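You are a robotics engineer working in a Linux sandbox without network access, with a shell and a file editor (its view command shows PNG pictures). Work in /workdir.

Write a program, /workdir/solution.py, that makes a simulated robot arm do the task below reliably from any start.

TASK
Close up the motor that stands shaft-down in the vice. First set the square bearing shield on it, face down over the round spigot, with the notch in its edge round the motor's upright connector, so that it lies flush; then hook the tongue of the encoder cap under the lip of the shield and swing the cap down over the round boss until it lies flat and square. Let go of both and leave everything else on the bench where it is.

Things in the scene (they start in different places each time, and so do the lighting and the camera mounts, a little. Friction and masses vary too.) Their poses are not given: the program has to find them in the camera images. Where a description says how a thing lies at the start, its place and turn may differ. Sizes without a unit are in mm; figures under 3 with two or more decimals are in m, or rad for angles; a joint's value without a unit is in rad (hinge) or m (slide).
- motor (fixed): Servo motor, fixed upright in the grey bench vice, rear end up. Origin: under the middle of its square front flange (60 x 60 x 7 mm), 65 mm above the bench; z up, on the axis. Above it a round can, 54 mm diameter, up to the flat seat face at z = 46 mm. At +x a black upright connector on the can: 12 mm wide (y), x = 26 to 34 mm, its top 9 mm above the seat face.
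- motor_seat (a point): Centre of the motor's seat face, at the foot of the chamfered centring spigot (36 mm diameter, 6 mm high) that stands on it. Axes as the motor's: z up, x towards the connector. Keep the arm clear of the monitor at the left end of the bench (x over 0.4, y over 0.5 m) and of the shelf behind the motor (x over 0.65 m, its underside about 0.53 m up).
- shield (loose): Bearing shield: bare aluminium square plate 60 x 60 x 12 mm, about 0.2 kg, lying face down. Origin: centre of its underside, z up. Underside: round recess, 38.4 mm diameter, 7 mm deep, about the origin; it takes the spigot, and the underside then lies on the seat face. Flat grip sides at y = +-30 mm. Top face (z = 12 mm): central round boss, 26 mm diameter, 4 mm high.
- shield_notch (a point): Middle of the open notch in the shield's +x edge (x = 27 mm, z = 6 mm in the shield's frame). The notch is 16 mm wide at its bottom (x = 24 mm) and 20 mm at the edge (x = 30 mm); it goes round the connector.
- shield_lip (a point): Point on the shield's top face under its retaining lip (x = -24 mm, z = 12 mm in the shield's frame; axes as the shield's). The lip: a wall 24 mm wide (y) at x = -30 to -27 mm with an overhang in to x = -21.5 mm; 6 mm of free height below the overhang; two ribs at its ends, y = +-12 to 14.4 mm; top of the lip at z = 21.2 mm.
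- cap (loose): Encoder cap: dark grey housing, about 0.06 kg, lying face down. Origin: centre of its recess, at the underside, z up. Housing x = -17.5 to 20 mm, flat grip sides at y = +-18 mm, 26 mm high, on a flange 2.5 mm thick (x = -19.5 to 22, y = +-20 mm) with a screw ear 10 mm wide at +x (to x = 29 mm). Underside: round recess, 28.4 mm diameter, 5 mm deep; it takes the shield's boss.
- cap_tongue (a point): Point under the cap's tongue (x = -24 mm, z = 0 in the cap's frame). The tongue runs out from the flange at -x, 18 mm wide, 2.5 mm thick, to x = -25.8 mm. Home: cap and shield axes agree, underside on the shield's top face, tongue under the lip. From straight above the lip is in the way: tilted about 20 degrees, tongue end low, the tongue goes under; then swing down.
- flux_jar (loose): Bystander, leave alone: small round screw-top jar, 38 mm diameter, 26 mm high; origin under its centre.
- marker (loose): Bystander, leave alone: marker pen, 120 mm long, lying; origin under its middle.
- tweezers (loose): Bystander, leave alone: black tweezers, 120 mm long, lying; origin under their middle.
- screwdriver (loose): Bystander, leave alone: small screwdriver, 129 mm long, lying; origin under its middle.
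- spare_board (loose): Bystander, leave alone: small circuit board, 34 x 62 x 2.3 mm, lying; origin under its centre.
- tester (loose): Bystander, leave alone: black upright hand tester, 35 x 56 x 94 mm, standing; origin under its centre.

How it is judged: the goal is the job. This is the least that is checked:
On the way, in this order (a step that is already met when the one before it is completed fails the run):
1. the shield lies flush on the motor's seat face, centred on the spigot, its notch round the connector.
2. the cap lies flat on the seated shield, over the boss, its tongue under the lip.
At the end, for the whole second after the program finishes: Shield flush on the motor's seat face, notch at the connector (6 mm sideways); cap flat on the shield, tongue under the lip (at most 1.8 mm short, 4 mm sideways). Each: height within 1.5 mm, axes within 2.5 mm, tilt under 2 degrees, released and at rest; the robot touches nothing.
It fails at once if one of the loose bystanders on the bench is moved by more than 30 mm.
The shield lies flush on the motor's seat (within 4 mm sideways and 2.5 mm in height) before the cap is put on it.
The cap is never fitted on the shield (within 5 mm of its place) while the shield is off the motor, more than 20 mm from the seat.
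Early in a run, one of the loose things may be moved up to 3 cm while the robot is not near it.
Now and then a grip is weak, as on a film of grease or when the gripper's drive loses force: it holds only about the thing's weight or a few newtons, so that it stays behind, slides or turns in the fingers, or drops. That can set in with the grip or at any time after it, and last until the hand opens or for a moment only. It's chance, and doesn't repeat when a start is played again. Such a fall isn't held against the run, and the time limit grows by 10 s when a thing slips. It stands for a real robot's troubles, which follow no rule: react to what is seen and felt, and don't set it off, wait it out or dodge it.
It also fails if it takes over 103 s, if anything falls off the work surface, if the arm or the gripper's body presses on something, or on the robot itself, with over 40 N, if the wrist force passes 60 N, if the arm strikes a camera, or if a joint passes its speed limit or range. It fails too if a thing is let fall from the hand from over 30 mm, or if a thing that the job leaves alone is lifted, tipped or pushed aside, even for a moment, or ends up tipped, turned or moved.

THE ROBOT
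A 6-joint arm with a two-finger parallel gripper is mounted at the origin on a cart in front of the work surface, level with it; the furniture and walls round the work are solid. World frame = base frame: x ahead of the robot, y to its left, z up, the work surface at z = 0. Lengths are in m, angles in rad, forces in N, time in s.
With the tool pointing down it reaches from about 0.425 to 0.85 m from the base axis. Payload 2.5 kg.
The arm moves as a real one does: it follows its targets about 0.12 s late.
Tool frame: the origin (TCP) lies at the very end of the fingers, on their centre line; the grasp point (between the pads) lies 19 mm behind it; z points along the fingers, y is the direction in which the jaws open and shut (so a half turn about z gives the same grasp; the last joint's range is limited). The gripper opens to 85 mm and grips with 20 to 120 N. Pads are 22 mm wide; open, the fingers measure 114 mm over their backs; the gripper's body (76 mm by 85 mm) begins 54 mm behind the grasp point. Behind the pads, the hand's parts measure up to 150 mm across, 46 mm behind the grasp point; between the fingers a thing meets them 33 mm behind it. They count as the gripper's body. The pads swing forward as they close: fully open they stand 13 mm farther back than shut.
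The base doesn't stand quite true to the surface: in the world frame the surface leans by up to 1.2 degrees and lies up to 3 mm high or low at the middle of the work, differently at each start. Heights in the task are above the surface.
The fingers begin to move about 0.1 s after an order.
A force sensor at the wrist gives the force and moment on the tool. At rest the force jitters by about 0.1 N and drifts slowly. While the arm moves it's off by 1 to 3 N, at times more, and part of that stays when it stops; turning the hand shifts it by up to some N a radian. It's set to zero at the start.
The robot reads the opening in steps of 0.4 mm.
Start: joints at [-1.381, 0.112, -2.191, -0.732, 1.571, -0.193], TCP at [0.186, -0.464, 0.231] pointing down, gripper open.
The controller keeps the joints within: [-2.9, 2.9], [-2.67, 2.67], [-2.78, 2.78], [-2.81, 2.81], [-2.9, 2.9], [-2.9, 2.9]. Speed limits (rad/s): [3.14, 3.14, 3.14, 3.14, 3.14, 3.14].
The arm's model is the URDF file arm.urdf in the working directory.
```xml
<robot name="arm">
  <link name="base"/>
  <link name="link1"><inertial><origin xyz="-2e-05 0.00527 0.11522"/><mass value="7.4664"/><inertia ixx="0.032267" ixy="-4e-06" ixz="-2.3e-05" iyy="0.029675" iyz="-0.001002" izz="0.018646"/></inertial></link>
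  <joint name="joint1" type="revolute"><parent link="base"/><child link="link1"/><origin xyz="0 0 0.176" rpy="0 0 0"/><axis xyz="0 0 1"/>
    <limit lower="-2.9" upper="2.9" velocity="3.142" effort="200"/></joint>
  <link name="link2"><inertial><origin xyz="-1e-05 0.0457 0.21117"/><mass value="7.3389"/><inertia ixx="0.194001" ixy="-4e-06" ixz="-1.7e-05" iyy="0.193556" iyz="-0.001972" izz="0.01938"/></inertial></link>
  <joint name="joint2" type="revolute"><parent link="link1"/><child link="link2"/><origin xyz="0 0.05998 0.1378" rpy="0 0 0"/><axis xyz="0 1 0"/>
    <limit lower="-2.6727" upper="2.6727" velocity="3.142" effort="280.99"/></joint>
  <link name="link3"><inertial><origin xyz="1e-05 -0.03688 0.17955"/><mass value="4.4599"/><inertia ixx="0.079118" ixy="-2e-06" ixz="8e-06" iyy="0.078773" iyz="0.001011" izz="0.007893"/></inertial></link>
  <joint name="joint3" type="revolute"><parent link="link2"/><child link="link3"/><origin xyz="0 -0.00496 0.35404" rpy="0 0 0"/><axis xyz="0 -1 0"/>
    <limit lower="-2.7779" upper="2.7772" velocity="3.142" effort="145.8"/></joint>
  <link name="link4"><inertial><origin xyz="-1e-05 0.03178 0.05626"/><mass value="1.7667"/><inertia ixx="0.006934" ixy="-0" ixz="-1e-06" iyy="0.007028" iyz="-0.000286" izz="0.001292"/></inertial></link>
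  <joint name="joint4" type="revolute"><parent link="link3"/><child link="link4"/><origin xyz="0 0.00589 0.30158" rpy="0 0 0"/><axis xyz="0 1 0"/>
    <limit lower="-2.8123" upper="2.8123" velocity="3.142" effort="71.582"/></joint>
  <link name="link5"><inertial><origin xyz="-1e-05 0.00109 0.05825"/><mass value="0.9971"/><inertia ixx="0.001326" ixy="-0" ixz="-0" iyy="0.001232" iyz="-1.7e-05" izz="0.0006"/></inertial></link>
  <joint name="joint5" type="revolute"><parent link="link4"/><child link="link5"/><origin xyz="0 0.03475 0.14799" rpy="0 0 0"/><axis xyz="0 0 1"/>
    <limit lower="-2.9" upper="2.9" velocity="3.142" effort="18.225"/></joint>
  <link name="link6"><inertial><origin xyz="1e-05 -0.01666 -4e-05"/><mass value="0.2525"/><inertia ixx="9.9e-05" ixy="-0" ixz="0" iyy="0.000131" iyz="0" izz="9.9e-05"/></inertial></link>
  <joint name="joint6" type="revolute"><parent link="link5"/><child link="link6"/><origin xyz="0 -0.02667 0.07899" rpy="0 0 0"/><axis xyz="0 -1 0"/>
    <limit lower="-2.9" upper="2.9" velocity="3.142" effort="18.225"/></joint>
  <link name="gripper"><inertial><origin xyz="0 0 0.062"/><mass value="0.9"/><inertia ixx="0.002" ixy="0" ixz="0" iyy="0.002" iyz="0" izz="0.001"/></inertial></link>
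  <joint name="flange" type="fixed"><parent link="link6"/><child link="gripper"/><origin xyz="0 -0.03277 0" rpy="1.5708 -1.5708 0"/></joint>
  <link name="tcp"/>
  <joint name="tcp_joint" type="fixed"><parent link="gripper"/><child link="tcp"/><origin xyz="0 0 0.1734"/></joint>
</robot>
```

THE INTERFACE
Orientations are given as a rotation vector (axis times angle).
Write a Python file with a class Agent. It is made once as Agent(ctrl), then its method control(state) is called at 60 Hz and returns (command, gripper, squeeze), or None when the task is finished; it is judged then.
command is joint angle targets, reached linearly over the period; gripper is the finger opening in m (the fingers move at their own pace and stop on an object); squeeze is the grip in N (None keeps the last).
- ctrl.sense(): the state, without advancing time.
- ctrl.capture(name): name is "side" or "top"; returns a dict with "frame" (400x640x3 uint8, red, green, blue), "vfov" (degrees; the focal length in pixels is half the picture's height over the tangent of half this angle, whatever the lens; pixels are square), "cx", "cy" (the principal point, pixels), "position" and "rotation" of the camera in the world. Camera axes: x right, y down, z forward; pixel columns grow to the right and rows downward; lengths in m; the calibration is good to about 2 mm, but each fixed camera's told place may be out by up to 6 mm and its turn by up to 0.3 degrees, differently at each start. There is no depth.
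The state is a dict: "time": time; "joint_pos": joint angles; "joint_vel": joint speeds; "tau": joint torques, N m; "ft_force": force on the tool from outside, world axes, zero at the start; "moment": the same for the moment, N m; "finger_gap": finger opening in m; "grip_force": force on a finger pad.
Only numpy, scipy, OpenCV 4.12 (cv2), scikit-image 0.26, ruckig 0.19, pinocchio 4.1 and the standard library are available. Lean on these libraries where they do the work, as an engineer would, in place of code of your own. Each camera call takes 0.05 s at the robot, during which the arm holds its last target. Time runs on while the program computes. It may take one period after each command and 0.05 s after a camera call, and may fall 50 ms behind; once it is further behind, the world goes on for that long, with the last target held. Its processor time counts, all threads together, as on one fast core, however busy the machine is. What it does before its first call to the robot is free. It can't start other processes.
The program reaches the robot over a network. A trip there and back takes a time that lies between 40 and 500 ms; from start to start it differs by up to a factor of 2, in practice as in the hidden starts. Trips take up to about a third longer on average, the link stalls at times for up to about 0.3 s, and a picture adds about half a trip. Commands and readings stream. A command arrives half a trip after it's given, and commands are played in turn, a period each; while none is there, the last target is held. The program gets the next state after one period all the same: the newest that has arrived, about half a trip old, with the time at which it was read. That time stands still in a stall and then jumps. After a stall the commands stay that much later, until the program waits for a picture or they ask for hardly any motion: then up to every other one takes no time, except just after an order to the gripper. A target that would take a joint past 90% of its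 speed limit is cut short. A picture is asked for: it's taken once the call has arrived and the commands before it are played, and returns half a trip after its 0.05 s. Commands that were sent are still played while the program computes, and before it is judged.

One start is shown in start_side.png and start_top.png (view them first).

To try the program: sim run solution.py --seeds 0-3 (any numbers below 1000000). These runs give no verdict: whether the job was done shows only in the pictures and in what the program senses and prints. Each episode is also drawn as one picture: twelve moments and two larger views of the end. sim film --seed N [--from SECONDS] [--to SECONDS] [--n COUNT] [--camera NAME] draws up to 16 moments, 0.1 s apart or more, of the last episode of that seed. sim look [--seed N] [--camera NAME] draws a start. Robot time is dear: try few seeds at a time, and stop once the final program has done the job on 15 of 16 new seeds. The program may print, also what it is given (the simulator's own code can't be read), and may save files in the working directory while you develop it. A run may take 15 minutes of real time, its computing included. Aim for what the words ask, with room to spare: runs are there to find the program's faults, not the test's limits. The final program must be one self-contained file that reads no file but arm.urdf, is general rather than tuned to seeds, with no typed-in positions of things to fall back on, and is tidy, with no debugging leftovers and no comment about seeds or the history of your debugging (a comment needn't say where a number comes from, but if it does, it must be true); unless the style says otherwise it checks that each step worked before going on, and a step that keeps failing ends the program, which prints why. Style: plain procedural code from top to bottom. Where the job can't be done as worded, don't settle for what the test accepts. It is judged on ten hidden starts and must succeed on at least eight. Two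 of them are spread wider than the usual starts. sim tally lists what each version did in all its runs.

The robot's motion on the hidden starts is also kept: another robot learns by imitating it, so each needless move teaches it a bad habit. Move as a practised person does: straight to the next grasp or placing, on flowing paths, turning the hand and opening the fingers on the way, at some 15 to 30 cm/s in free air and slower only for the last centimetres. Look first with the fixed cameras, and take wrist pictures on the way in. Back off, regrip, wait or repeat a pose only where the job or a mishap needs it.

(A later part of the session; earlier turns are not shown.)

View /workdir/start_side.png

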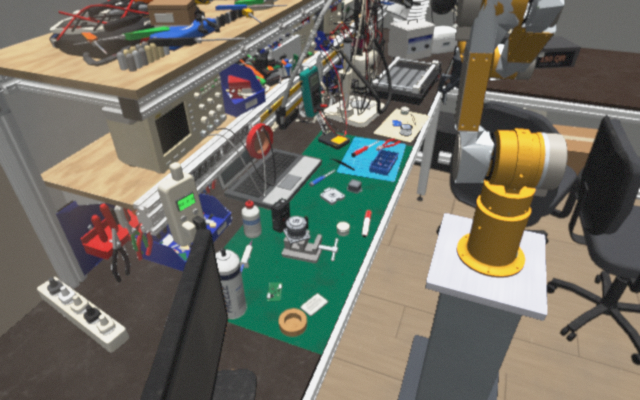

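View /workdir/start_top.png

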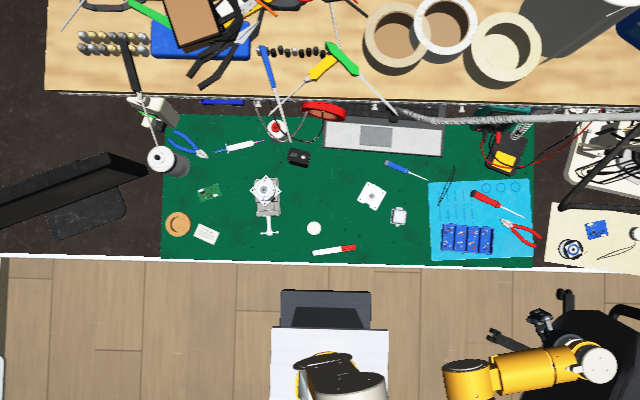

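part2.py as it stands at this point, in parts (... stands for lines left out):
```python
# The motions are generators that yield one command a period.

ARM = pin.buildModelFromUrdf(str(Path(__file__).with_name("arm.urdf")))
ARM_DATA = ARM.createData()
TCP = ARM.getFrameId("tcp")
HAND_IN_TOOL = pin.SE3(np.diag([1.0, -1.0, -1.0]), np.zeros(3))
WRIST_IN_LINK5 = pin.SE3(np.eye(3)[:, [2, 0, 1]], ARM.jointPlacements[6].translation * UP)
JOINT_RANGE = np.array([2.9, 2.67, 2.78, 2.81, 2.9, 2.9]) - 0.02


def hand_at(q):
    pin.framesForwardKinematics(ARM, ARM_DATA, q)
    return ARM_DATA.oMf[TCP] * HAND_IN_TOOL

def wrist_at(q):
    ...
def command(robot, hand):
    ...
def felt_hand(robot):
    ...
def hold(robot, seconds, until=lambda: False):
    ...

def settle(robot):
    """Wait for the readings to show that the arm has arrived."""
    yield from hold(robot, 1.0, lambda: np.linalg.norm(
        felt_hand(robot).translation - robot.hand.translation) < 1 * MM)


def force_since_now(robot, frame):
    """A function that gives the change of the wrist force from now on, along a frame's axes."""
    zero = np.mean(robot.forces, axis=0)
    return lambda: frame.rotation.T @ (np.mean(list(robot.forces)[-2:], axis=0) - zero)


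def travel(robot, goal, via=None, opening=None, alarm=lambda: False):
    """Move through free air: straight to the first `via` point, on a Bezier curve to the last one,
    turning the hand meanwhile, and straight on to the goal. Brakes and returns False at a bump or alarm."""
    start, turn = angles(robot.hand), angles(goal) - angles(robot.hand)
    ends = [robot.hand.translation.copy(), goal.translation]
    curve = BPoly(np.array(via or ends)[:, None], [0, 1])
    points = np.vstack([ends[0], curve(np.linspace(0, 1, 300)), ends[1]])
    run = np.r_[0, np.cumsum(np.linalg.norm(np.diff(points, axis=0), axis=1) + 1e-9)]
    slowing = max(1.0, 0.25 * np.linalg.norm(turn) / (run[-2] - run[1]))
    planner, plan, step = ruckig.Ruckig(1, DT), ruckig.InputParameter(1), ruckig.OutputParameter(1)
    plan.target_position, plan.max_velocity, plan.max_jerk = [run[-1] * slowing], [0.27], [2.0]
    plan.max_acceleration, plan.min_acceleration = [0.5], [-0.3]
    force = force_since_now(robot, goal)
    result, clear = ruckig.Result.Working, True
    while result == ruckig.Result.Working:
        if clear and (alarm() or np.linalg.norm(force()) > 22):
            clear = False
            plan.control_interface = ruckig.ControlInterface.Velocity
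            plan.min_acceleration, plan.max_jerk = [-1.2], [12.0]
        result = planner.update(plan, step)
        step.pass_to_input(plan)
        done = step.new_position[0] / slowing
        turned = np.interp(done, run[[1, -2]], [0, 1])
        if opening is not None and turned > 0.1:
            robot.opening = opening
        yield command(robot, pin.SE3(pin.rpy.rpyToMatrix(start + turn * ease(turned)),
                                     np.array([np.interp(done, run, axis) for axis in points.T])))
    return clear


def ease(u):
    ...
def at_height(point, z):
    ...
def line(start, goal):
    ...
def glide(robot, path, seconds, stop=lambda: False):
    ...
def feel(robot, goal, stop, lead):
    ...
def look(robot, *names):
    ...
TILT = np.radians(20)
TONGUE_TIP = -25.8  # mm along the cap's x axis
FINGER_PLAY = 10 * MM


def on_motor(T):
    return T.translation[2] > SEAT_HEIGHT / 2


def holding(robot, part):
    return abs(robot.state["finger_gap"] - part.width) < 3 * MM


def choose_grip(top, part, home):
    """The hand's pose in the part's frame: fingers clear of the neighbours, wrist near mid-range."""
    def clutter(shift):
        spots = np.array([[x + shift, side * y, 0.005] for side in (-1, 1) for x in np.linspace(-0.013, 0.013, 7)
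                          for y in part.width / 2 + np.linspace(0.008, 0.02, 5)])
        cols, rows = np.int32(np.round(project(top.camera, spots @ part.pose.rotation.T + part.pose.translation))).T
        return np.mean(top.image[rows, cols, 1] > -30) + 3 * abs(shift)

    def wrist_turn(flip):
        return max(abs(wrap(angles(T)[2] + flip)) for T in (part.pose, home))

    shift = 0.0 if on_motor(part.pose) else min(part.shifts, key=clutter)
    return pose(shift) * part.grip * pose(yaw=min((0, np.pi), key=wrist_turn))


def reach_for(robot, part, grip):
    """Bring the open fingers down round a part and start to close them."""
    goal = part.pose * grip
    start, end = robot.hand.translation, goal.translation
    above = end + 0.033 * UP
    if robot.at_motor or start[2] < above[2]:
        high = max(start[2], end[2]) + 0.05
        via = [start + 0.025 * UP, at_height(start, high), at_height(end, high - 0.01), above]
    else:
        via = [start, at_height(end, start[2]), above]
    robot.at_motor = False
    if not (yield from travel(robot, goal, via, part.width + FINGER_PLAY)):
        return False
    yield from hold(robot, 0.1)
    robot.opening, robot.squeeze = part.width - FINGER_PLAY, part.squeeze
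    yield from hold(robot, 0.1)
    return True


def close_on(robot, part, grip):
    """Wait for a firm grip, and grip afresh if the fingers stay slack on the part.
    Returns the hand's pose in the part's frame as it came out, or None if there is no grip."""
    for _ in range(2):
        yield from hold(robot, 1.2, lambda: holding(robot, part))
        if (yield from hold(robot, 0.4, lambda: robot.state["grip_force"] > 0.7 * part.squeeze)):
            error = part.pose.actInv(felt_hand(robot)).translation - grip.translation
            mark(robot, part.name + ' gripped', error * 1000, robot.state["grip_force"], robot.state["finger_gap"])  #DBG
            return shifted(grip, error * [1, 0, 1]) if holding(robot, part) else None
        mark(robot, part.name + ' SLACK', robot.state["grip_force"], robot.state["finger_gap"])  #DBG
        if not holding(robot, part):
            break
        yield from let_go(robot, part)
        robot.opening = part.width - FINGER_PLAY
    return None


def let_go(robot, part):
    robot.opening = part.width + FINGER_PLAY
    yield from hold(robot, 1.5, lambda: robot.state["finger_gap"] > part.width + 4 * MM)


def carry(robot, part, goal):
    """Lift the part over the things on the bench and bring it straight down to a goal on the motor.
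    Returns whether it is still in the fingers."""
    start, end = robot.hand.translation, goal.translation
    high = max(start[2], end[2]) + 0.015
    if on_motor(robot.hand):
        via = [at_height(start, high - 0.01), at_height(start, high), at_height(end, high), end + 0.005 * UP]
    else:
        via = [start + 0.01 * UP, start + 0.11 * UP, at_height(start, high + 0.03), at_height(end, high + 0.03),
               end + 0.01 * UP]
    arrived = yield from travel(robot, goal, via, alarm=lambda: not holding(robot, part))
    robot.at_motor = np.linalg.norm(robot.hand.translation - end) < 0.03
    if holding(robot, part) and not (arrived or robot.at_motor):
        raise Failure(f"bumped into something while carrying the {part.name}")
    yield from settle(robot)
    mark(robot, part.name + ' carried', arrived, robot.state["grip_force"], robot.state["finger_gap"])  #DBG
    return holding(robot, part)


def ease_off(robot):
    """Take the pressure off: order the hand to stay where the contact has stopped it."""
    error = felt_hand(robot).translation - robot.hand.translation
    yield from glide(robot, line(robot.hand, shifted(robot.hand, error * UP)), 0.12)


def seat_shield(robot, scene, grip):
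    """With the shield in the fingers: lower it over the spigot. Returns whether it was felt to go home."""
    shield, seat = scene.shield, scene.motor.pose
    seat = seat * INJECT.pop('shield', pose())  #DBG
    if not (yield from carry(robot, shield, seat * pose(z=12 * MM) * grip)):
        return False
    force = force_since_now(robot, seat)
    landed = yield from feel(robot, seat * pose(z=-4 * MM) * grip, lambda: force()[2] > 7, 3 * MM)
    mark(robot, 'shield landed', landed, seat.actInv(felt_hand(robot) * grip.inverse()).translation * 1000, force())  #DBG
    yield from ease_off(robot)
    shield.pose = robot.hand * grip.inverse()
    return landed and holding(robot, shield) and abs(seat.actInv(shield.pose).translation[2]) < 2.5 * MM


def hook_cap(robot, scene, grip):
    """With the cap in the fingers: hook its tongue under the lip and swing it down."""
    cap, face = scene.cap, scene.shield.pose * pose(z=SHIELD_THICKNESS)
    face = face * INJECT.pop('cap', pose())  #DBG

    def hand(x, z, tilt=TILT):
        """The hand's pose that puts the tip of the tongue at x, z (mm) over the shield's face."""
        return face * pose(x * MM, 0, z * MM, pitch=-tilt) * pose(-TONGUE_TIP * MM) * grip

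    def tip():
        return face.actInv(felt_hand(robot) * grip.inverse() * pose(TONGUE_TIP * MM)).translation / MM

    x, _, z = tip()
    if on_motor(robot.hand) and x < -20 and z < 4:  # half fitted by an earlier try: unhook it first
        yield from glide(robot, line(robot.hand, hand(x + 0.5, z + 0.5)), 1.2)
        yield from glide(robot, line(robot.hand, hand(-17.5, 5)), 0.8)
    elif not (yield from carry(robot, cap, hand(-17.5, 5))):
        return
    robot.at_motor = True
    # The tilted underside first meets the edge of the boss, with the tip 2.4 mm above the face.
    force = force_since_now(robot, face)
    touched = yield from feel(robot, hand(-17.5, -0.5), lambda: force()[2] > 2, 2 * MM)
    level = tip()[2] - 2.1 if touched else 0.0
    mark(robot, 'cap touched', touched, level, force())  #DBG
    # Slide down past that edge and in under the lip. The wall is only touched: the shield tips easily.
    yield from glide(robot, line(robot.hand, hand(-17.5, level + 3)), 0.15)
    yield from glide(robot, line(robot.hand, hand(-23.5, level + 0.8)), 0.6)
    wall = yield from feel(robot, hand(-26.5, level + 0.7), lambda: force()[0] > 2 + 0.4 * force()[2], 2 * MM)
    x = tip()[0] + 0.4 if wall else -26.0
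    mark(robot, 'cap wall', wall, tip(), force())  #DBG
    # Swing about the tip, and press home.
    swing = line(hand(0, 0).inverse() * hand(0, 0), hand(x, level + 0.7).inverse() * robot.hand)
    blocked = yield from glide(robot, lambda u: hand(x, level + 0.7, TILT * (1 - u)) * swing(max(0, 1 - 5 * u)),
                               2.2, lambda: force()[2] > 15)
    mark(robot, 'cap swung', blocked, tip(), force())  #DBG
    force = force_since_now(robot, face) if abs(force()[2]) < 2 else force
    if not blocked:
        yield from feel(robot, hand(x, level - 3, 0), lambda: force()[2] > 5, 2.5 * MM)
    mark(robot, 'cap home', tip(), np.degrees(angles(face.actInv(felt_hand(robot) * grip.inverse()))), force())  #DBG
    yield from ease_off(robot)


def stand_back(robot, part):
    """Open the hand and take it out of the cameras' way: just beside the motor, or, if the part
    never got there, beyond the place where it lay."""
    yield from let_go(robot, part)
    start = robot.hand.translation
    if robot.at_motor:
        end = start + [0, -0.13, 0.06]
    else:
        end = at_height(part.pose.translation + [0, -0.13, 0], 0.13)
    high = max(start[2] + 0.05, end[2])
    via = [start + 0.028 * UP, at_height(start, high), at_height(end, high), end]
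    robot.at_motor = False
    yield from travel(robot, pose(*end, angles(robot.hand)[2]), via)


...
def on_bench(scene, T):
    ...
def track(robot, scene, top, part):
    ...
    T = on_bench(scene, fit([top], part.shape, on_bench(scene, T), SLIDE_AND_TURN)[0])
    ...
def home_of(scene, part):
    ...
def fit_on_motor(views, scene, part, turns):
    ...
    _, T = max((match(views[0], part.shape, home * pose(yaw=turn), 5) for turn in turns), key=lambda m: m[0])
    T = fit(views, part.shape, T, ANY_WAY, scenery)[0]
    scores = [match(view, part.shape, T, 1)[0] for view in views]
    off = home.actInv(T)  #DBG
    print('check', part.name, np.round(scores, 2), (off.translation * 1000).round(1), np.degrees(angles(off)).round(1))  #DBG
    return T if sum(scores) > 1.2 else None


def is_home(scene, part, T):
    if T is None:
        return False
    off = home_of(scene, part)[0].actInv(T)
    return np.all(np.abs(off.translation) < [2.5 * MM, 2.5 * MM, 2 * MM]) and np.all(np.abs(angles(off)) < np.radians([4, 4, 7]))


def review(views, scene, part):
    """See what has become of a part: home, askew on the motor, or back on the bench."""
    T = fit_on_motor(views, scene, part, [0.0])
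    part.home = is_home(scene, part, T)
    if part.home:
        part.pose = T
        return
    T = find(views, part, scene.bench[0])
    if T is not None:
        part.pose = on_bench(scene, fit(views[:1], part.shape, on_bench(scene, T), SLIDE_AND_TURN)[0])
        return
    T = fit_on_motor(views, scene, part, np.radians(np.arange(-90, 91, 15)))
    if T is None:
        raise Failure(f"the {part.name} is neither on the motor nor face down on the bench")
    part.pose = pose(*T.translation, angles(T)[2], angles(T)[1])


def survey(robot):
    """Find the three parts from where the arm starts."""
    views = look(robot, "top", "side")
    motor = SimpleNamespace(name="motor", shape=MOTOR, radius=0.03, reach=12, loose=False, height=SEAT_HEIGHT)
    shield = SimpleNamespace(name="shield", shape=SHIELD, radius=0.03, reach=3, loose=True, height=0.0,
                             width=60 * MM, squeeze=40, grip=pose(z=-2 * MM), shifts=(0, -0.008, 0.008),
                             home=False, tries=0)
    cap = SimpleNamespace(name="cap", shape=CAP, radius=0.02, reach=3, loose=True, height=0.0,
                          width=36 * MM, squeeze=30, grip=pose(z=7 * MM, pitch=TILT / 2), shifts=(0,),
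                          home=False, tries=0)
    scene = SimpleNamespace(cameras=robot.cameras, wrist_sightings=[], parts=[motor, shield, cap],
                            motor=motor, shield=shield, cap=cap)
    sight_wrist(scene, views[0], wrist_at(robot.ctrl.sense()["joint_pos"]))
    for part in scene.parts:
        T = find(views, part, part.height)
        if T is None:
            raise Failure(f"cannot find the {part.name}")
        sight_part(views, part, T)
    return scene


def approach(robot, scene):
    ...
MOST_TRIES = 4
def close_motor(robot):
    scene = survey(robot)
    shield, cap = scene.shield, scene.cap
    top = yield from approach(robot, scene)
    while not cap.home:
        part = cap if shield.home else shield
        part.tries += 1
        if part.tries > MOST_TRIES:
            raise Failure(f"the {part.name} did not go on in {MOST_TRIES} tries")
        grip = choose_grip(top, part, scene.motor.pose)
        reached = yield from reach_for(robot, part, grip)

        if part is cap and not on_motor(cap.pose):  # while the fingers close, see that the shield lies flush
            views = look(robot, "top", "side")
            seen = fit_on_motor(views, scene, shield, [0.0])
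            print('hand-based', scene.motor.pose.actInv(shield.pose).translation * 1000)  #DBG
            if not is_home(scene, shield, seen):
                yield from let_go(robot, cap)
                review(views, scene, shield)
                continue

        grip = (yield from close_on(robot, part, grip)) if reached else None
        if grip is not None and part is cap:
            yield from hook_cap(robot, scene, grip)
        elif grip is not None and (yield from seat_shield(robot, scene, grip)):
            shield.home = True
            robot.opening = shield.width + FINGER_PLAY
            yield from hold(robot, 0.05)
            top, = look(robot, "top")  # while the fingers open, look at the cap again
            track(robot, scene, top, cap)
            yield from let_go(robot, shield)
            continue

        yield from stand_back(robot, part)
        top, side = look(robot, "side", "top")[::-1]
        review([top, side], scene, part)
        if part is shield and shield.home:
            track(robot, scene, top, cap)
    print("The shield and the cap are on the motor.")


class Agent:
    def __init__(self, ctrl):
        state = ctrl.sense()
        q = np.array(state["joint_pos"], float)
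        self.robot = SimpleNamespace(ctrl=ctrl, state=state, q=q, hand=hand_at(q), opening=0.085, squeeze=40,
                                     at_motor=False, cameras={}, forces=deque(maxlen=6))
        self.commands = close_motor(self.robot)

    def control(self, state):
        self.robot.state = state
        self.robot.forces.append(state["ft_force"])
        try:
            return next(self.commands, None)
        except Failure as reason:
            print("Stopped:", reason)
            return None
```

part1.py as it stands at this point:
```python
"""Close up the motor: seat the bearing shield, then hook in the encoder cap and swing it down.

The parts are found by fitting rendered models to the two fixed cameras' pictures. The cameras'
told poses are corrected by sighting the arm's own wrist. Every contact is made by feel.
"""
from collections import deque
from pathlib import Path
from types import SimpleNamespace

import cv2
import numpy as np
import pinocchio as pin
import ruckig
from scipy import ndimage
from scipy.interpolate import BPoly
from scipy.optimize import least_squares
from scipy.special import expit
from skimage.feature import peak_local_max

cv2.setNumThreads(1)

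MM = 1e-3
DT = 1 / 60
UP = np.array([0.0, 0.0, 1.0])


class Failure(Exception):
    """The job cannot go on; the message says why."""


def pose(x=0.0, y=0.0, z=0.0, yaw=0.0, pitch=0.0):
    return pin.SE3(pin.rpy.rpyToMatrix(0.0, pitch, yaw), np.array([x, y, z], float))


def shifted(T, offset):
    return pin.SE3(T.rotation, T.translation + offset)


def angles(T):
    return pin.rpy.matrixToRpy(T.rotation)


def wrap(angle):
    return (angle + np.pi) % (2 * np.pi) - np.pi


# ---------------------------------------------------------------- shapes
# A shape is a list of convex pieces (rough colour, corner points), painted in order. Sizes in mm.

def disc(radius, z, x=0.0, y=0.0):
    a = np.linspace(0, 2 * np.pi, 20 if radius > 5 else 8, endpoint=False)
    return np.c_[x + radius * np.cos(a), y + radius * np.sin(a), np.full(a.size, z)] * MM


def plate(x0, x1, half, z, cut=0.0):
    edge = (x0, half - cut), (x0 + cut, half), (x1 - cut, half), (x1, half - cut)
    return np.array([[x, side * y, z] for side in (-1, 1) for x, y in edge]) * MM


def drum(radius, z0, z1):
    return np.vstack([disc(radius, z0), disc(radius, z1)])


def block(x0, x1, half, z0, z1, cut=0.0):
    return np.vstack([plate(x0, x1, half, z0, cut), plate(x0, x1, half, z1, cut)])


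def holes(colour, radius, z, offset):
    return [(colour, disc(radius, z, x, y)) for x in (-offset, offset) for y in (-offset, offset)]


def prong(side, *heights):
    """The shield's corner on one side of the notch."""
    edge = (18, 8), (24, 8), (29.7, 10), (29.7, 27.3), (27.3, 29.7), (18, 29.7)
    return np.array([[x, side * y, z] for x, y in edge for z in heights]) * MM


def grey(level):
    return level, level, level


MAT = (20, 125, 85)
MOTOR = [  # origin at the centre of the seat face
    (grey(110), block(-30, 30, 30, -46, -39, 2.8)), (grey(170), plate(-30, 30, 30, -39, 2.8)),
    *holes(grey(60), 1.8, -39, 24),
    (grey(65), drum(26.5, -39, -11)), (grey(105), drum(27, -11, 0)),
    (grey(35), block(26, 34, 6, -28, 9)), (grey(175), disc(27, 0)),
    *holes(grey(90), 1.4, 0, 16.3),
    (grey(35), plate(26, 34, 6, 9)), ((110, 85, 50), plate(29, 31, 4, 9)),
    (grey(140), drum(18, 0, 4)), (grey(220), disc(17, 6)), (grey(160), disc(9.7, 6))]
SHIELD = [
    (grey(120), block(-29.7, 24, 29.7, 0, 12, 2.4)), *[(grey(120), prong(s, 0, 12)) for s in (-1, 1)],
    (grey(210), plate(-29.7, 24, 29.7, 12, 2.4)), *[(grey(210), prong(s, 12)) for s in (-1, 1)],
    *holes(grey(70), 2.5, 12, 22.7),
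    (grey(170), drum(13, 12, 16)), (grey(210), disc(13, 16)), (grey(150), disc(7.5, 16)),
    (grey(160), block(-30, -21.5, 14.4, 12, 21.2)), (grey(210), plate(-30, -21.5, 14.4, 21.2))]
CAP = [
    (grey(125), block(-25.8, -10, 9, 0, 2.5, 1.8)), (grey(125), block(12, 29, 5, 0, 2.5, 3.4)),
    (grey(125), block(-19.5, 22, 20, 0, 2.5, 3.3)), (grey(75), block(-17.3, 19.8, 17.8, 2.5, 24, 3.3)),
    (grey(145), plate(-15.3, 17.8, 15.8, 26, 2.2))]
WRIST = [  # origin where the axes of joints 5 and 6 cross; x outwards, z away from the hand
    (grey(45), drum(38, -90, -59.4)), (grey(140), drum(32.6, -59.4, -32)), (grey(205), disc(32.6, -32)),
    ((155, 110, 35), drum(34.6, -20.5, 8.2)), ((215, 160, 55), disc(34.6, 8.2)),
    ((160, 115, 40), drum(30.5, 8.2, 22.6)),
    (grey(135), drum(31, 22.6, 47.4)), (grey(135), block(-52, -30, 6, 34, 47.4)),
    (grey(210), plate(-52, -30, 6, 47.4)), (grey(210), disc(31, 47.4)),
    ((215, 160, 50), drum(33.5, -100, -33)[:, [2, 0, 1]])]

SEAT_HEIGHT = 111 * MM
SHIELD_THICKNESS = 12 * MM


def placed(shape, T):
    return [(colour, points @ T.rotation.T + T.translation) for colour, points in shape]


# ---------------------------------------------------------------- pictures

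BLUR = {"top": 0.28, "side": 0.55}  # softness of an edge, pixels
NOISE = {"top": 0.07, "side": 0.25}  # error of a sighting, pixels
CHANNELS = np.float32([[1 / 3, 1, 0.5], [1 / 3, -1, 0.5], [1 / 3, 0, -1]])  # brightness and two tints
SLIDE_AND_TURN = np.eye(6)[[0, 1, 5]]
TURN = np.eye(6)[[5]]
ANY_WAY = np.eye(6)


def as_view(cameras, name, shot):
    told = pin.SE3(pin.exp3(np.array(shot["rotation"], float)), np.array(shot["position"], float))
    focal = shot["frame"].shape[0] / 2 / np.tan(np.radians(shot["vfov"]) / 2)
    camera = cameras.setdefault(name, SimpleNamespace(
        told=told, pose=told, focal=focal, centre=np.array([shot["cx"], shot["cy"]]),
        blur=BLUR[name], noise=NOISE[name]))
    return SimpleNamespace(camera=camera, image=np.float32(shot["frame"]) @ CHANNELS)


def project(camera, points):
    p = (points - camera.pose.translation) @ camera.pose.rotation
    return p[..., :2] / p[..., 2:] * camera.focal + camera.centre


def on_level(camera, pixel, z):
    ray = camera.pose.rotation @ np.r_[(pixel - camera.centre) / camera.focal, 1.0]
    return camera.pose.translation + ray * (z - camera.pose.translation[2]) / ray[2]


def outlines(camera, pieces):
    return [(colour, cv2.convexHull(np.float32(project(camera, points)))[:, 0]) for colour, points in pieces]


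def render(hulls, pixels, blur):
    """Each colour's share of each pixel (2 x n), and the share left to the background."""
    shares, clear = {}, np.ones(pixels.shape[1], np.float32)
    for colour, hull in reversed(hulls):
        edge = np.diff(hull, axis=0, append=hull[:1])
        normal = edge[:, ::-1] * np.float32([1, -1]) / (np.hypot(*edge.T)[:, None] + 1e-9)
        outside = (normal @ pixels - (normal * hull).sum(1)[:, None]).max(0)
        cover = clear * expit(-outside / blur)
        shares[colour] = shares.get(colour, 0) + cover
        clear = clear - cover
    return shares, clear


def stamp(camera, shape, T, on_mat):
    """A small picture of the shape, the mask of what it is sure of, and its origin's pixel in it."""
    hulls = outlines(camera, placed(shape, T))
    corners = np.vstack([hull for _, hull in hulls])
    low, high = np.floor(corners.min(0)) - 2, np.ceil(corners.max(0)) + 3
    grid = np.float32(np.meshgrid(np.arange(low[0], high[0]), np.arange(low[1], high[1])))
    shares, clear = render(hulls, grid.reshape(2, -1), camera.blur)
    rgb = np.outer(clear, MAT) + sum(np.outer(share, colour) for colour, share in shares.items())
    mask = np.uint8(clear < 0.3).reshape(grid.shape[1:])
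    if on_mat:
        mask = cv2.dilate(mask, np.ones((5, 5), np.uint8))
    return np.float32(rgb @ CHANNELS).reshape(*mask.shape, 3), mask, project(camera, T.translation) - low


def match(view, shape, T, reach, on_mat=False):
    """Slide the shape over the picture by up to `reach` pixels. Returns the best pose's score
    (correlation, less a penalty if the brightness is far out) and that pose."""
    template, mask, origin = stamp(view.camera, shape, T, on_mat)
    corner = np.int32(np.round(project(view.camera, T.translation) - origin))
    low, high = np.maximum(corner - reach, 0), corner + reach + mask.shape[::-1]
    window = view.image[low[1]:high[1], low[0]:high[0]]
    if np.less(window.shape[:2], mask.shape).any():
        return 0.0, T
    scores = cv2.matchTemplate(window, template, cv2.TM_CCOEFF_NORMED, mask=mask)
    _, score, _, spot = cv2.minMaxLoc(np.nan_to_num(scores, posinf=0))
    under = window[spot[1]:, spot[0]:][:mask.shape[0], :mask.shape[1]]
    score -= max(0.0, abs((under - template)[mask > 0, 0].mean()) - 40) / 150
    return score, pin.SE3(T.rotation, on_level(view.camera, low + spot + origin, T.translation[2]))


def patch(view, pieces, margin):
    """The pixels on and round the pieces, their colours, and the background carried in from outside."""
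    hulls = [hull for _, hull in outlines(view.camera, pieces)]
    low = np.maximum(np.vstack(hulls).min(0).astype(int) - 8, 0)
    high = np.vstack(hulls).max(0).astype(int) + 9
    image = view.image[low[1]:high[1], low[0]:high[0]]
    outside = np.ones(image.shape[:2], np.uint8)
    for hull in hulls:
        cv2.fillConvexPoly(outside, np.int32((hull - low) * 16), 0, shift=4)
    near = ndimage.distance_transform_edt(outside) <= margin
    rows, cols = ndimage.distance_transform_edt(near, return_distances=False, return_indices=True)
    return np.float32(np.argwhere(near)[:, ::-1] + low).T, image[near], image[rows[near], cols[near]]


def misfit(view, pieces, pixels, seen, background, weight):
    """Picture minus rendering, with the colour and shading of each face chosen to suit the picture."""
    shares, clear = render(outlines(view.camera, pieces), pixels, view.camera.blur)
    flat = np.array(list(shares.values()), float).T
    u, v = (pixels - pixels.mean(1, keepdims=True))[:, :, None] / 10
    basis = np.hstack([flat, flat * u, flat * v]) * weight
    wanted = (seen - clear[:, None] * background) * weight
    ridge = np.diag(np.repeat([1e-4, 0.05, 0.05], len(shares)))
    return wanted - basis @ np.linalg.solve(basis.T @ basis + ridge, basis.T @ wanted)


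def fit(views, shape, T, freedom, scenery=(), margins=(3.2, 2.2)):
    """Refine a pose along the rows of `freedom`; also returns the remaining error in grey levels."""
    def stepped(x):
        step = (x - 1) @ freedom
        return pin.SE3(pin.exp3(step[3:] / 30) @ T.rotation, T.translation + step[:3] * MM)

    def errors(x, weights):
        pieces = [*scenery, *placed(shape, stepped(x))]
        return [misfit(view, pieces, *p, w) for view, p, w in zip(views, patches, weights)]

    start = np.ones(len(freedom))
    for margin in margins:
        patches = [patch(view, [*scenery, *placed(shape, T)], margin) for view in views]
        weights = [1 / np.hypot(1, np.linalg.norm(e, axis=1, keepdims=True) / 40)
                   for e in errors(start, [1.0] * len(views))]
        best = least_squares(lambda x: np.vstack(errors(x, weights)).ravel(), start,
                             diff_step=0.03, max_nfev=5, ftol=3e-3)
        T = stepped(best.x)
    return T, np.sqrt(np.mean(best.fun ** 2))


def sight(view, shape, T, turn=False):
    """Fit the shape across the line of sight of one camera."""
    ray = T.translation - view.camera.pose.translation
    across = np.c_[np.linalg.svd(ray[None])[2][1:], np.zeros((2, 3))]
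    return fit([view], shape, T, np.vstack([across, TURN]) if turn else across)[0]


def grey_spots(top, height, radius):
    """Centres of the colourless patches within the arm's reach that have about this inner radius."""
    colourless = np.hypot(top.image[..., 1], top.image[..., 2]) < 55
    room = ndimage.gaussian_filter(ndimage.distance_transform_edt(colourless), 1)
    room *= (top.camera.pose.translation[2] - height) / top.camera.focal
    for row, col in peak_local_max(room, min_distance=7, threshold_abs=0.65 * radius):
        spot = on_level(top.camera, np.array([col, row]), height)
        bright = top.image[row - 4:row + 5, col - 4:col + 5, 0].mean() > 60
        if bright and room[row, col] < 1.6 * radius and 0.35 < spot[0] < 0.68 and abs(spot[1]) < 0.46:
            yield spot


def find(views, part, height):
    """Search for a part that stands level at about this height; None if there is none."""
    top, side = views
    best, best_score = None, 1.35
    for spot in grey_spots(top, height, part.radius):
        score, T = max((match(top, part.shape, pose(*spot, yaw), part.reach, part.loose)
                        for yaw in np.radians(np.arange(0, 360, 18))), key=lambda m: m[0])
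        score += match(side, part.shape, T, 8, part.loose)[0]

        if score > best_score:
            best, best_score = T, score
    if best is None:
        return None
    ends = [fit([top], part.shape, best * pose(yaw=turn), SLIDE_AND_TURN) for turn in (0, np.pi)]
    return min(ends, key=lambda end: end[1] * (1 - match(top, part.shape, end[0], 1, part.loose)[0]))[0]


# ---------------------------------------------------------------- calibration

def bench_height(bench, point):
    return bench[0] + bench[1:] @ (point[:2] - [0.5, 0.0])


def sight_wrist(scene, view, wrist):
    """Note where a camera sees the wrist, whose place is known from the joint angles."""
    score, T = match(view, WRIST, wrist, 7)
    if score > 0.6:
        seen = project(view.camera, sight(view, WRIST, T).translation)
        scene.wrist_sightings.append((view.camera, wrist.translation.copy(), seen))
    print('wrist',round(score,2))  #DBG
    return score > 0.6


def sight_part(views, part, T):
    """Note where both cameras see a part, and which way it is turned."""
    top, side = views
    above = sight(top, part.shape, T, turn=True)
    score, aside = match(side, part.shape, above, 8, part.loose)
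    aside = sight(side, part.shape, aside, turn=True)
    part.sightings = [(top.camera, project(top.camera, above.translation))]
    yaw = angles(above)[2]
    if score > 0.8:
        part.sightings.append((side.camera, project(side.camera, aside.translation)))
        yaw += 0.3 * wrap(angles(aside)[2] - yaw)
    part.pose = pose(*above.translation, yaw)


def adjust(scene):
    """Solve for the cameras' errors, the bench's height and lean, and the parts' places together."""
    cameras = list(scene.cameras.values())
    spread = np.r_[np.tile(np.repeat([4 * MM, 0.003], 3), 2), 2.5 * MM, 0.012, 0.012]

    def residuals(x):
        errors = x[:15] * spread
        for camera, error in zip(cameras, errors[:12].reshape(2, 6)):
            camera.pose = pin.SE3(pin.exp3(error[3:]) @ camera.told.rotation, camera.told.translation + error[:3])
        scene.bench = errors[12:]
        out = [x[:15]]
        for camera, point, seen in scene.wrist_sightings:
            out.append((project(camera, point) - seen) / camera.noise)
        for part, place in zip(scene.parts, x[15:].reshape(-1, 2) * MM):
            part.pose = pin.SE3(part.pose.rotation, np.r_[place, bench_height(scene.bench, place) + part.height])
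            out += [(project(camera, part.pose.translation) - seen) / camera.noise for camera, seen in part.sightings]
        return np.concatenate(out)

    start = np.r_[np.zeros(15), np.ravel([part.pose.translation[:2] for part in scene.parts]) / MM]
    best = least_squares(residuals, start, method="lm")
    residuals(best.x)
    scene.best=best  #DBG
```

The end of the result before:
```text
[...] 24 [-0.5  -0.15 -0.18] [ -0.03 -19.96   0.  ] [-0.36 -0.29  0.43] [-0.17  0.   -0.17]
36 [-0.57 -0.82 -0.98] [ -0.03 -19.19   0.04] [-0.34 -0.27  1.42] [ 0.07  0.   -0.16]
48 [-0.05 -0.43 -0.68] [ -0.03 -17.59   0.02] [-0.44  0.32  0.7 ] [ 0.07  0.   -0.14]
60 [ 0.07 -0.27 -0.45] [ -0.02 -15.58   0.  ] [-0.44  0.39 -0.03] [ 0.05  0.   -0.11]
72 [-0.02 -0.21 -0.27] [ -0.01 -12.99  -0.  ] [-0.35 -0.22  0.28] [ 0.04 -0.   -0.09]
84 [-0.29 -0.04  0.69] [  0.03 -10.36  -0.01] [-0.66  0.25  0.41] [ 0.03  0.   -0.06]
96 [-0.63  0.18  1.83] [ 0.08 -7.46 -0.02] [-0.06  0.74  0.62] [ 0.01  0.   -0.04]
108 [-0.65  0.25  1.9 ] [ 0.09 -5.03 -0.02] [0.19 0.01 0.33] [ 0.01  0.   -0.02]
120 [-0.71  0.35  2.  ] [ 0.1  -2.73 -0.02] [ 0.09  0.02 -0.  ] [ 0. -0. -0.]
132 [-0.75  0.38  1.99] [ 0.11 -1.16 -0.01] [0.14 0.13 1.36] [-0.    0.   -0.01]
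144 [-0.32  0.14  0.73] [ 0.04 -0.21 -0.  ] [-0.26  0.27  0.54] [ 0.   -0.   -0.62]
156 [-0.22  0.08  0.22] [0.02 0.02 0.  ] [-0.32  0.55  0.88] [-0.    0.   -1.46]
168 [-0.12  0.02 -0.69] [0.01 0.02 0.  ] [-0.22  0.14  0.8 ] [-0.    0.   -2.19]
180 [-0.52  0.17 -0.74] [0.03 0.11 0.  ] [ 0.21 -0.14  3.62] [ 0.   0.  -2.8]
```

```bash
cd /workdir; python3 - <<'E'
s=open('part2.py').read()
def cut(a,b,new):
    global s
    i=s.index(a); j=s.index(b,i); s=s[:i]+new+s[j:]
cut('def force_since_now','def travel','''def load_since_now(robot, frame):
    """A function that gives the change from now on of the wrist's force and moment, along a frame's axes."""
    zero = np.mean(robot.loads, axis=0)
    return lambda: ((np.mean(list(robot.loads)[-2:], axis=0) - zero) @ frame.rotation).ravel()


''')
s=s.replace("    force = force_since_now(robot, goal)\n","    load = load_since_now(robot, goal)\n").replace("np.linalg.norm(force()) > 22","np.linalg.norm(load()[:3]) > 22")
s=s.replace('''JOINT_RANGE =''','''SENSOR_IN_HAND = 0.2 * UP  # the point the wrist's moment is taken about
JOINT_RANGE =''')
cut('def holding(','def choose_grip','''def holding(robot, part):
    return abs(robot.state["finger_gap"] - part.width) < 3 * MM


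def firm(robot, part):
    return robot.state["grip_force"] > 0.6 * part.squeeze


''')
cut('def reach_for','def let_go','''def reach_for(robot, part, grip):
    """Bring the open fingers down round a part. Returns whether they got there."""
    goal = part.pose * grip
    start, end = robot.hand.translation, goal.translation
    above = end + 0.033 * UP
    if robot.at_motor or start[2] < above[2]:
        high = max(start[2] + 0.05, above[2] + 0.04)
        via = [start + 0.025 * UP, at_height(start, high), at_height(end, high - 0.01), above]
    else:
        via = [start, at_height(end, start[2]), above]
    robot.at_motor = on_motor(part.pose)
    arrived = yield from travel(robot, goal, via, part.width + FINGER_PLAY)
    yield from hold(robot, 0.1)
    return arrived


def close_on(robot, part, grip):
    """Grip the part, and afresh if the fingers stay slack on it.
    Returns the hand's pose in the part's frame as it came out, or None if there is no firm grip."""
    for _ in range(2):
        robot.opening, robot.squeeze = part.width - FINGER_PLAY, part.squeeze
        yield from hold(robot, 1.0, lambda: robot.state["finger_gap"] < part.width + FINGER_PLAY - 1 * MM)
        error = part.pose.actInv(felt_hand(robot)).translation - grip.translation  # before the pads bear on it
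        if (yield from hold(robot, 0.7, lambda: holding(robot, part) and firm(robot, part))):
            mark(robot, part.name + ' gripped', error * 1000, round(robot.state["grip_force"]), robot.state["finger_gap"])  #DBG
            return shifted(grip, error * [1, 0, 1])  # the jaws centre it along y
        mark(robot, part.name + ' SLACK', robot.state["grip_force"], robot.state["finger_gap"])  #DBG
        if not holding(robot, part):
            break
        yield from let_go(robot, part)
        yield from hold(robot, 0.1)
    return None


''')
cut('def carry','def ease_off','''def carry(robot, part, goal):
    """Lift the part over the things on the bench and bring it straight down to a goal on the motor.
    Returns whether it got there in the fingers."""
    picked = robot.hand
    start, end = picked.translation, goal.translation
    high = max(start[2], end[2]) + 0.015
    if robot.at_motor:
        via = [at_height(start, high - 0.01), at_height(start, high), at_height(end, high), end + 0.005 * UP]
    else:
        via = [start + 0.01 * UP, start + 0.11 * UP, at_height(start, high + 0.03), at_height(end, high + 0.03),
               end + 0.01 * UP]

    def failing():
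        barely_lifted = felt_hand(robot).translation[2] < start[2] + 0.02
        return not holding(robot, part) or (barely_lifted and not firm(robot, part))

    arrived = yield from travel(robot, goal, via, alarm=failing)
    robot.at_motor = np.linalg.norm((robot.hand.translation - end)[:2]) < 0.03
    yield from settle(robot)
    mark(robot, part.name + ' carried', arrived, round(robot.state["grip_force"]), robot.state["finger_gap"])  #DBG
    if holding(robot, part) and not (arrived or robot.at_motor):  # a slack grip or a bump: put it back
        here = robot.hand.translation
        yield from travel(robot, shifted(picked, 2 * MM * UP), [here, at_height(start, here[2]), start + 0.008 * UP])
        return False
    return holding(robot, part)


''')
cut('def seat_shield','def hook_cap','''def contact_point(robot, load, frame):
    """Where on a frame's xy plane the load acts on the hand."""
    sensor = frame.actInv(felt_hand(robot).act(SENSOR_IN_HAND))
    moment = load[3:] + np.cross(sensor, load[:3])
    return np.array([-moment[1], moment[0], 0.0]) / max(load[2], 1.0)


def seat_shield(robot, scene, grip):
    """With the shield in the fingers: lower it over the spigot. Returns whether it was felt to go home."""
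    shield, seat = scene.shield, scene.motor.pose
    seat = seat * INJECT.pop('shield', pose())  #DBG
    if not (yield from carry(robot, shield, seat * pose(z=12 * MM) * grip)):
        return False
    load = load_since_now(robot, seat)
    for nudges_left in range(4, -1, -1):
        landed = yield from feel(robot, seat * pose(z=-4 * MM) * grip, lambda: load()[2] > 6, 3 * MM)
        height = seat.actInv(felt_hand(robot) * grip.inverse()).translation[2]
        contact = contact_point(robot, load(), seat * pose(z=height))
        mark(robot, 'shield landed', landed, seat.actInv(felt_hand(robot) * grip.inverse()).translation * 1000, load(), contact * 1000)  #DBG
        yield from ease_off(robot)
        on_rim = height > 2.5 * MM and 9 * MM < np.linalg.norm(contact) < 25 * MM
        if not (landed and on_rim and nudges_left):
            break
        # The rim of the recess has caught on the spigot, which lies towards the contact.
        nudge = seat.rotation @ contact / np.linalg.norm(contact) * MM
        seat = shifted(seat, nudge)
        yield from glide(robot, line(robot.hand, shifted(robot.hand, nudge + MM * UP)), 0.3)
        yield from hold(robot, 0.8, lambda: load()[2] < 2)
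    shield.pose = robot.hand * grip.inverse()
    return landed and holding(robot, shield) and abs(height) < 2.5 * MM


''')
cut('    x, _, z = tip()','def stand_back','''    x, _, z = tip()
    if robot.at_motor and x < -20 and z < 4:  # half fitted by an earlier try: unhook it first
        yield from glide(robot, line(robot.hand, hand(x + 0.5, z + 0.5)), 1.5)
        yield from glide(robot, line(robot.hand, hand(-17.5, 5)), 0.8)
        yield from hold(robot, 0.4)
    elif not (yield from carry(robot, cap, hand(-17.5, 5))):
        return

    # The tilted underside first meets the edge of the boss, with the tip a good 2 mm above the face.
    load = load_since_now(robot, face)
    touched = yield from feel(robot, hand(-17.5, -1), lambda: load()[2] > 2, 2 * MM)
    level = tip()[2] - 2.1 if touched else 0.0
    mark(robot, 'cap touched', touched, round(level, 2), load()[:3])  #DBG

    # Slide down past that edge and in under the lip. The wall is only touched: the shield tips easily.
    def at_wall():
        return load()[0] > 2 + 0.4 * abs(load()[2])

    yield from glide(robot, line(robot.hand, hand(-17.5, level + 3)), 0.15)
    yield from glide(robot, line(robot.hand, hand(-23.5, level + 0.9)), 0.6)
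    stopped = yield from feel(robot, hand(-26.2, level + 0.8), at_wall, 2.4 * MM)
    x = tip()[0] + 0.9 if stopped else -25.5
    mark(robot, 'cap wall', stopped, tip(), load()[:3])  #DBG

    # Swing about the tip, and press home.
    hooked = robot.hand

    def swing(u):
        return line(hooked, hand(x, level + 0.7))(min(1, 8 * u)) * hand(0, 0).actInv(hand(0, 0, TILT * (1 - u)))

    blocked = yield from glide(robot, swing, 2.0, lambda: load()[2] > 12)
    mark(robot, 'cap swung', blocked, tip(), load()[:3])  #DBG
    if not blocked:
        yield from feel(robot, hand(x, level - 3, 0), lambda: load()[2] > 5, 2.5 * MM)
    mark(robot, 'cap home', tip(), load()[:3])  #DBG
    yield from ease_off(robot)


''')
cut('def stand_back','# ----------------------------------------------------------------','''def stand_back(robot, place):
    """Take the open hand out of the cameras' way, to the right of a place."""
    start = robot.hand.translation
    end = at_height(place + [0, -0.13, 0], max(place[2], 0) + 0.08)
    if robot.at_motor or start[2] < 0.05:
        high = max(start[2] + 0.05, end[2])
        via = [start + 0.028 * UP, at_height(start, high), at_height(end, high), end]
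    else:
        via = [start, at_height(end, max(start[2], end[2])), end]
    robot.at_motor = False
    yield from travel(robot, pose(*end, angles(robot.hand)[2]), via)


''')
cut('def is_home','def survey','''def is_home(scene, part, T):
    """Whether a pose is the part's home. Unless the recess has gone on, one side stands high."""
    if T is None:
        return False
    off = home_of(scene, part)[0].actInv(T)
    roll, pitch, yaw = angles(off)
    rise = abs(off.translation[2]) + part.radius * np.hypot(roll, pitch)
    return rise < 2.8 * MM and np.linalg.norm(off.translation[:2]) < 3.5 * MM and abs(yaw) < np.radians(8)


def review(views, scene, part):
    """See whether a part is home, back on the bench or askew on the motor; False if it is none of these."""
    T = fit_on_motor(views, scene, part, [0.0])
    part.home = is_home(scene, part, T)
    if not part.home:
        T = find(views, part, scene.bench[0])
        if T is not None:
            part.pose = on_bench(scene, fit(views[:1], part.shape, on_bench(scene, T), SLIDE_AND_TURN)[0])
            return True
        T = fit_on_motor(views, scene, part, np.radians(np.arange(-90, 91, 15)))
        if T is None:
            return False
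    _, pitch, yaw = angles(T)
    part.pose = pose(*T.translation, yaw, 0.0 if part.home else pitch)
    return True


def inspect(robot, scene, part):
    """Let go of a part, stand back and see what has become of it. Returns the top view."""
    yield from let_go(robot, part)
    places = [scene.motor.pose.translation] if robot.at_motor else []
    for place in [*places, part.start, part.start + [0, -0.08, 0.05]]:
        yield from stand_back(robot, place)
        side, top = look(robot, "side", "top")
        if review([top, side], scene, part):
            return top
    raise Failure(f"the {part.name} is neither on the motor nor face down on the bench")


''')
s=s.replace("        sight_part(views, part, T)\n    return scene","        sight_part(views, part, T)\n        part.start = T.translation.copy()\n    return scene")
cut('        if part is cap and not on_motor','    print("The shield and','''        if part is cap and not robot.at_motor:  # the hand is out of the way: see that the shield lies flush
            felt = shield.pose
            if not review(look(robot, "top", "side"), scene, shield):
                raise Failure("the shield has come off the motor and is not face down on the bench")
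            if not shield.home:
                continue
            print('hand-based', scene.motor.pose.actInv(felt).translation * 1000)  #DBG
            shield.pose = line(felt, shield.pose)(0.4)

        grip = (yield from close_on(robot, part, grip)) if reached else None
        if grip is not None and part is cap:
            yield from hook_cap(robot, scene, grip)
        elif grip is not None:
            shield.home = yield from seat_shield(robot, scene, grip)

        if part is shield and shield.home:  # while the fingers open, look at the cap again
            robot.opening = shield.width + FINGER_PLAY
            yield from hold(robot, 0.05)
            top, = look(robot, "top")
            yield from let_go(robot, shield)
        else:
            top = yield from inspect(robot, scene, part)
        if part is shield and shield.home:
            track(robot, scene, top, cap)
''')
s=s.replace("forces=deque(maxlen=6)",'loads=deque(maxlen=6)').replace('self.robot.forces.append(state["ft_force"])','self.robot.loads.append([state["ft_force"], state["moment"]])')
s=s.replace('''            top, = look(robot, "top")
            yield from let_go(robot, shield)
        else:
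            top = yield from inspect(robot, scene, part)
        if part is shield and shield.home:
            track(robot, scene, top, cap)
''','''            top, = look(robot, "top")
            track(robot, scene, top, cap)
            yield from let_go(robot, shield)
        else:
            top = yield from inspect(robot, scene, part)
            if part is shield and shield.home:
                track(robot, scene, top, cap)
''')
open('part2.py','w').write(s)
E
cat > mk.sh <<'E'
cat part1.py part2.py dbg.py > $1; echo "$2" >> $1
E
sh mk.sh devA.py "INJECT={'shield':pose(.002,-.0025),'cap':pose(0,.0035)}"; sh mk.sh devB.py "INJECT={'shield':pose(yaw=.25),'cap':pose(.006)}";  sh mk.sh devC.py "INJECT={'shield':pose(-.007,.004),'cap':pose(-.006)}"
sim run devA.py --seeds 4; sim run devB.py --seeds 5; sim run devC.py --seeds 6
```

```text
seed 4: ran (42.83 s, 2.02 s of it while the program computed)
  peaks (forces smoothed over 0.04 s; joint_speed as a share of its limit): {'wrist_N': 11.66, 'joint_speed': 0.45}
  printed:
    wrist 0.85
    wrist 0.81
    wrist 0.86
    4.42 adjusted [array([536.7, 197.4, 113.8]), array([528.3, -22.9,   3.4]), array([ 545.4, -132.7,    3.8])] [ 0.003  0.003 -0.003] 2.2
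    track shield 0.96 [ 0.  0. -0.]
    7.22 shield gripped [-0.38  -0.368  0.584] 44 0.05868
    9.62 shield carried True 46 0.05868
    12.48 shield landed True [-0.947  1.095  0.273] [-2.174  4.525  6.287  0.925  0.437 -0.012] [-1.736  4.763  0.   ]
    track cap 0.91 [-0.  0. -0.]
    check shield [0.85 0.91] [ 0.9 -1.   0.6] [ 0.7 -0.6 -1. ]
    hand-based [ 2.    -2.5    0.274]
    16.82 cap gripped [-0.015  0.236  0.119] 32 0.03528
    19.60 cap carried True 32 0.03528
    20.78 cap touched True 0.09 [-0.239  0.101  2.032]
    22.69 cap wall False [-26.166  -0.032   0.879] [ 0.036 -0.067  0.209]
    24.69 cap swung False [-27.148   0.335   3.067] [ 0.241 -0.55   2.126]
    24.83 cap home [-27.266   0.32    3.263] [1.111 0.618 5.001]
    check cap [0.68 0.85] [-0.3  3.2  2.3] [-5.7 -1.9 -2. ]
    check cap [0.68 0.85] [-0.3  3.2  2.3] [-5.7 -1.9 -2. ]
    30.08 cap gripped [-0.23  -0.729  0.764] 33 0.03528
    33.57 cap touched True 1.96 [ 0.093 -0.031  2.011]
    35.65 cap wall False [-26.162   0.034   2.748] [ 0.66   0.097 -0.801]
    37.65 cap swung False [-26.61    0.321   4.17 ] [ 0.076  0.154 -0.836]
    38.40 cap home [-26.382  -0.128   2.99 ] [2.027 0.71  5.525]
    check cap [0.74 0.88] [-0.6  0.5  0.2] [-1.2 -2.1 -0.8]
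    The shield and the cap are on the motor.
    /workdir/data/r_454211_18739.pkl
seed 4 drawn, picture: /workdir/pics/film_24_4.png
1 run
seed 5: ran (55.01 s, 3.15 s of it while the program computed)
  peaks (forces smoothed over 0.04 s; joint_speed as a share of its limit): {'wrist_N': 17.57, 'joint_speed': 0.47}
  printed:
    wrist 0.83
    wrist 0.79
    wrist 0.82
    4.67 adjusted [array([567.9, 211.8, 113.8]), array([492.6,  -9.3,  -0.6]), array([ 569.9, -168.3,   -3.1])] [-0.001  0.     0.015] 1.8
    track shield 0.95 [ 19.  -13.8  -0.2]
    7.39 shield gripped [-0.418 -0.352  0.49 ] 43 0.05868
    9.88 shield carried True 46 0.05868
    10.88 shield landed True [-0.782  0.099  9.22 ] [ 1.402 -0.251  6.255 -0.096 -0.463  0.019] [28.919 -7.332  0.   ]
    check shield [0.37 0.8 ] [-1.4  2.2  1.2] [  0.  -10.9   2.9]
    check shield [0.86 0.91] [-1.3 -1.1  4.4] [-3.1 -9.  13.9]
    16.32 shield gripped [-0.27   0.12   0.709] 44 0.05868
    18.02 shield carried True 44 0.05868
    20.28 shield landed True [-0.727  0.34   2.374] [ 3.734  1.671  6.958  0.492 -0.743 -0.036] [-0.352 23.03   0.   ]
    track cap 0.88 [-0.  0.  0.]
    check shield [0.82 0.9 ] [-0.1 -1.   0.8] [-0.4 -0.1  0.1]
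    hand-based [-0.     0.     2.374]
    24.80 cap gripped [-0.102  0.082  0.084] 33 0.03528
    27.75 cap carried True 33 0.03528
    28.75 cap touched True 0.81 [ 0.506 -0.263  2.037]
    30.65 cap wall False [-26.137  -0.073   1.567] [-0.248 -0.398  0.086]
    32.64 cap swung False [-26.687   0.573   3.461] [ 0.202 -0.173 -0.127]
    33.07 cap home [-26.647   0.233   3.086] [0.907 0.579 5.005]
    check cap [0.7  0.89] [ 4.6 -0.1  1.5] [-0.6  8.2 -0.8]
    check cap [0.7  0.89] [ 4.6 -0.1  1.5] [-0.6  8.2 -0.8]
    38.59 cap gripped [-0.569 -0.036  0.787] 33 0.03528
    39.36 cap carried False 2 0.036000000000000004
    42.10 cap touched False 0.0 [-0.183 -0.046  0.35 ]
    43.89 cap wall False [-26.144  -0.045   0.796] [ 0.253 -0.132  0.318]
    45.91 cap swung False [-26.871   0.66    2.928] [-0.178 -0.284  0.932]
    47.31 cap home [-25.472   0.033  -3.029] [ 0.031 -0.083  0.492]
    check cap [0.74 0.86] [ 3.9 -0.5  1.3] [-0.8  6.2 -1. ]
    check cap [0.74 0.86] [ 3.9 -0.5  1.3] [-0.8  6.2 -1. ]
    52.51 cap gripped [-0.392 -0.502  0.768] 33 0.03528
    Stopped: the hand would have to go where the arm cannot take it
    /workdir/data/r_410701_18880.pkl
seed 5 drawn, picture: /workdir/pics/film_25_5.png
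1 run
seed 6: ran (51.88 s, 2.38 s of it while the program computed)
  peaks (forces smoothed over 0.04 s; joint_speed as a share of its limit): {'wrist_N': 12.81, 'joint_speed': 0.5}
  printed:
    wrist 0.87
    wrist 0.82
    wrist 0.89
    4.38 adjusted [array([475.4, 193.7, 112.8]), array([526. , -48. ,   0.6]), array([ 503.8, -224.5,   -0.3])] [ 0.001 -0.001  0.005] 0.9
    track shield 0.94 [-0. -0. -0.]
    7.11 shield gripped [-0.256 -0.515  0.644] 47 0.05868
    9.57 shield carried True 47 0.05868
    11.12 shield landed True [-0.863  0.131  6.759] [ 1.01   0.055  6.023 -0.117 -0.231  0.012] [  4.499 -21.141   0.   ]
    12.46 shield landed True [-0.79   0.082  6.74 ] [ 0.929  0.056  6.065 -0.127 -0.238  0.004] [  8.37  -22.735   0.   ]
    13.77 shield landed True [-0.825  0.118  6.7  ] [ 0.888 -0.015  6.07  -0.128 -0.244  0.009] [ 10.601 -20.609   0.   ]
    15.14 shield landed True [-0.941  0.072  6.62 ] [ 0.49  -0.087  6.934 -0.11  -0.27   0.012] [ 24.288 -13.416   0.   ]
    check shield [0.88 0.91] [-4.9  1.7  3.6] [-2.4 -9.4  0.2]
    check shield [0.88 0.91] [-4.9  1.7  3.6] [-2.4 -9.4  0.2]
    20.84 shield gripped [-0.118 -0.398  0.301] 44 0.05868
    22.36 shield carried True 43 0.05868
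    24.68 shield landed True [-1.071  0.265  1.939] [ 0.704 -0.149  6.544  0.121 -0.261 -0.017] [17.983 23.079  0.   ]
    track cap 0.89 [-0. -0. -0.]
    check shield [0.88 0.91] [-0.2  0.4  0.2] [0.5 0.5 0.3]
    hand-based [-0.    0.    1.94]
    29.26 cap gripped [-0.173  0.063  0.101] 33 0.03528
    33.17 cap carried True 34 0.03528
    35.13 cap touched True 4.91 [ 0.317 -0.227  2.033]
    36.73 cap wall False [-26.602   0.114   6.503] [-1.141  0.318 -2.344]
    38.75 cap swung False [-27.499  -0.521   7.454] [-0.79   0.894 -1.159]
    44.15 cap home [-29.305  -0.458   7.11 ] [-0.952  0.098  5.003]
    check cap [0.77 0.85] [-8.   0.4  6. ] [0.6 6.8 0.2]
    check cap [0.77 0.85] [-8.   0.4  6. ] [0.6 6.8 0.2]
    49.49 cap gripped [-0.951  0.124  0.82 ] 27 0.03528
    Stopped: the hand would have to go where the arm cannot take it
    /workdir/data/r_439628_19002.pkl
seed 6 drawn, picture: /workdir/pics/film_26_6.png
1 run
```

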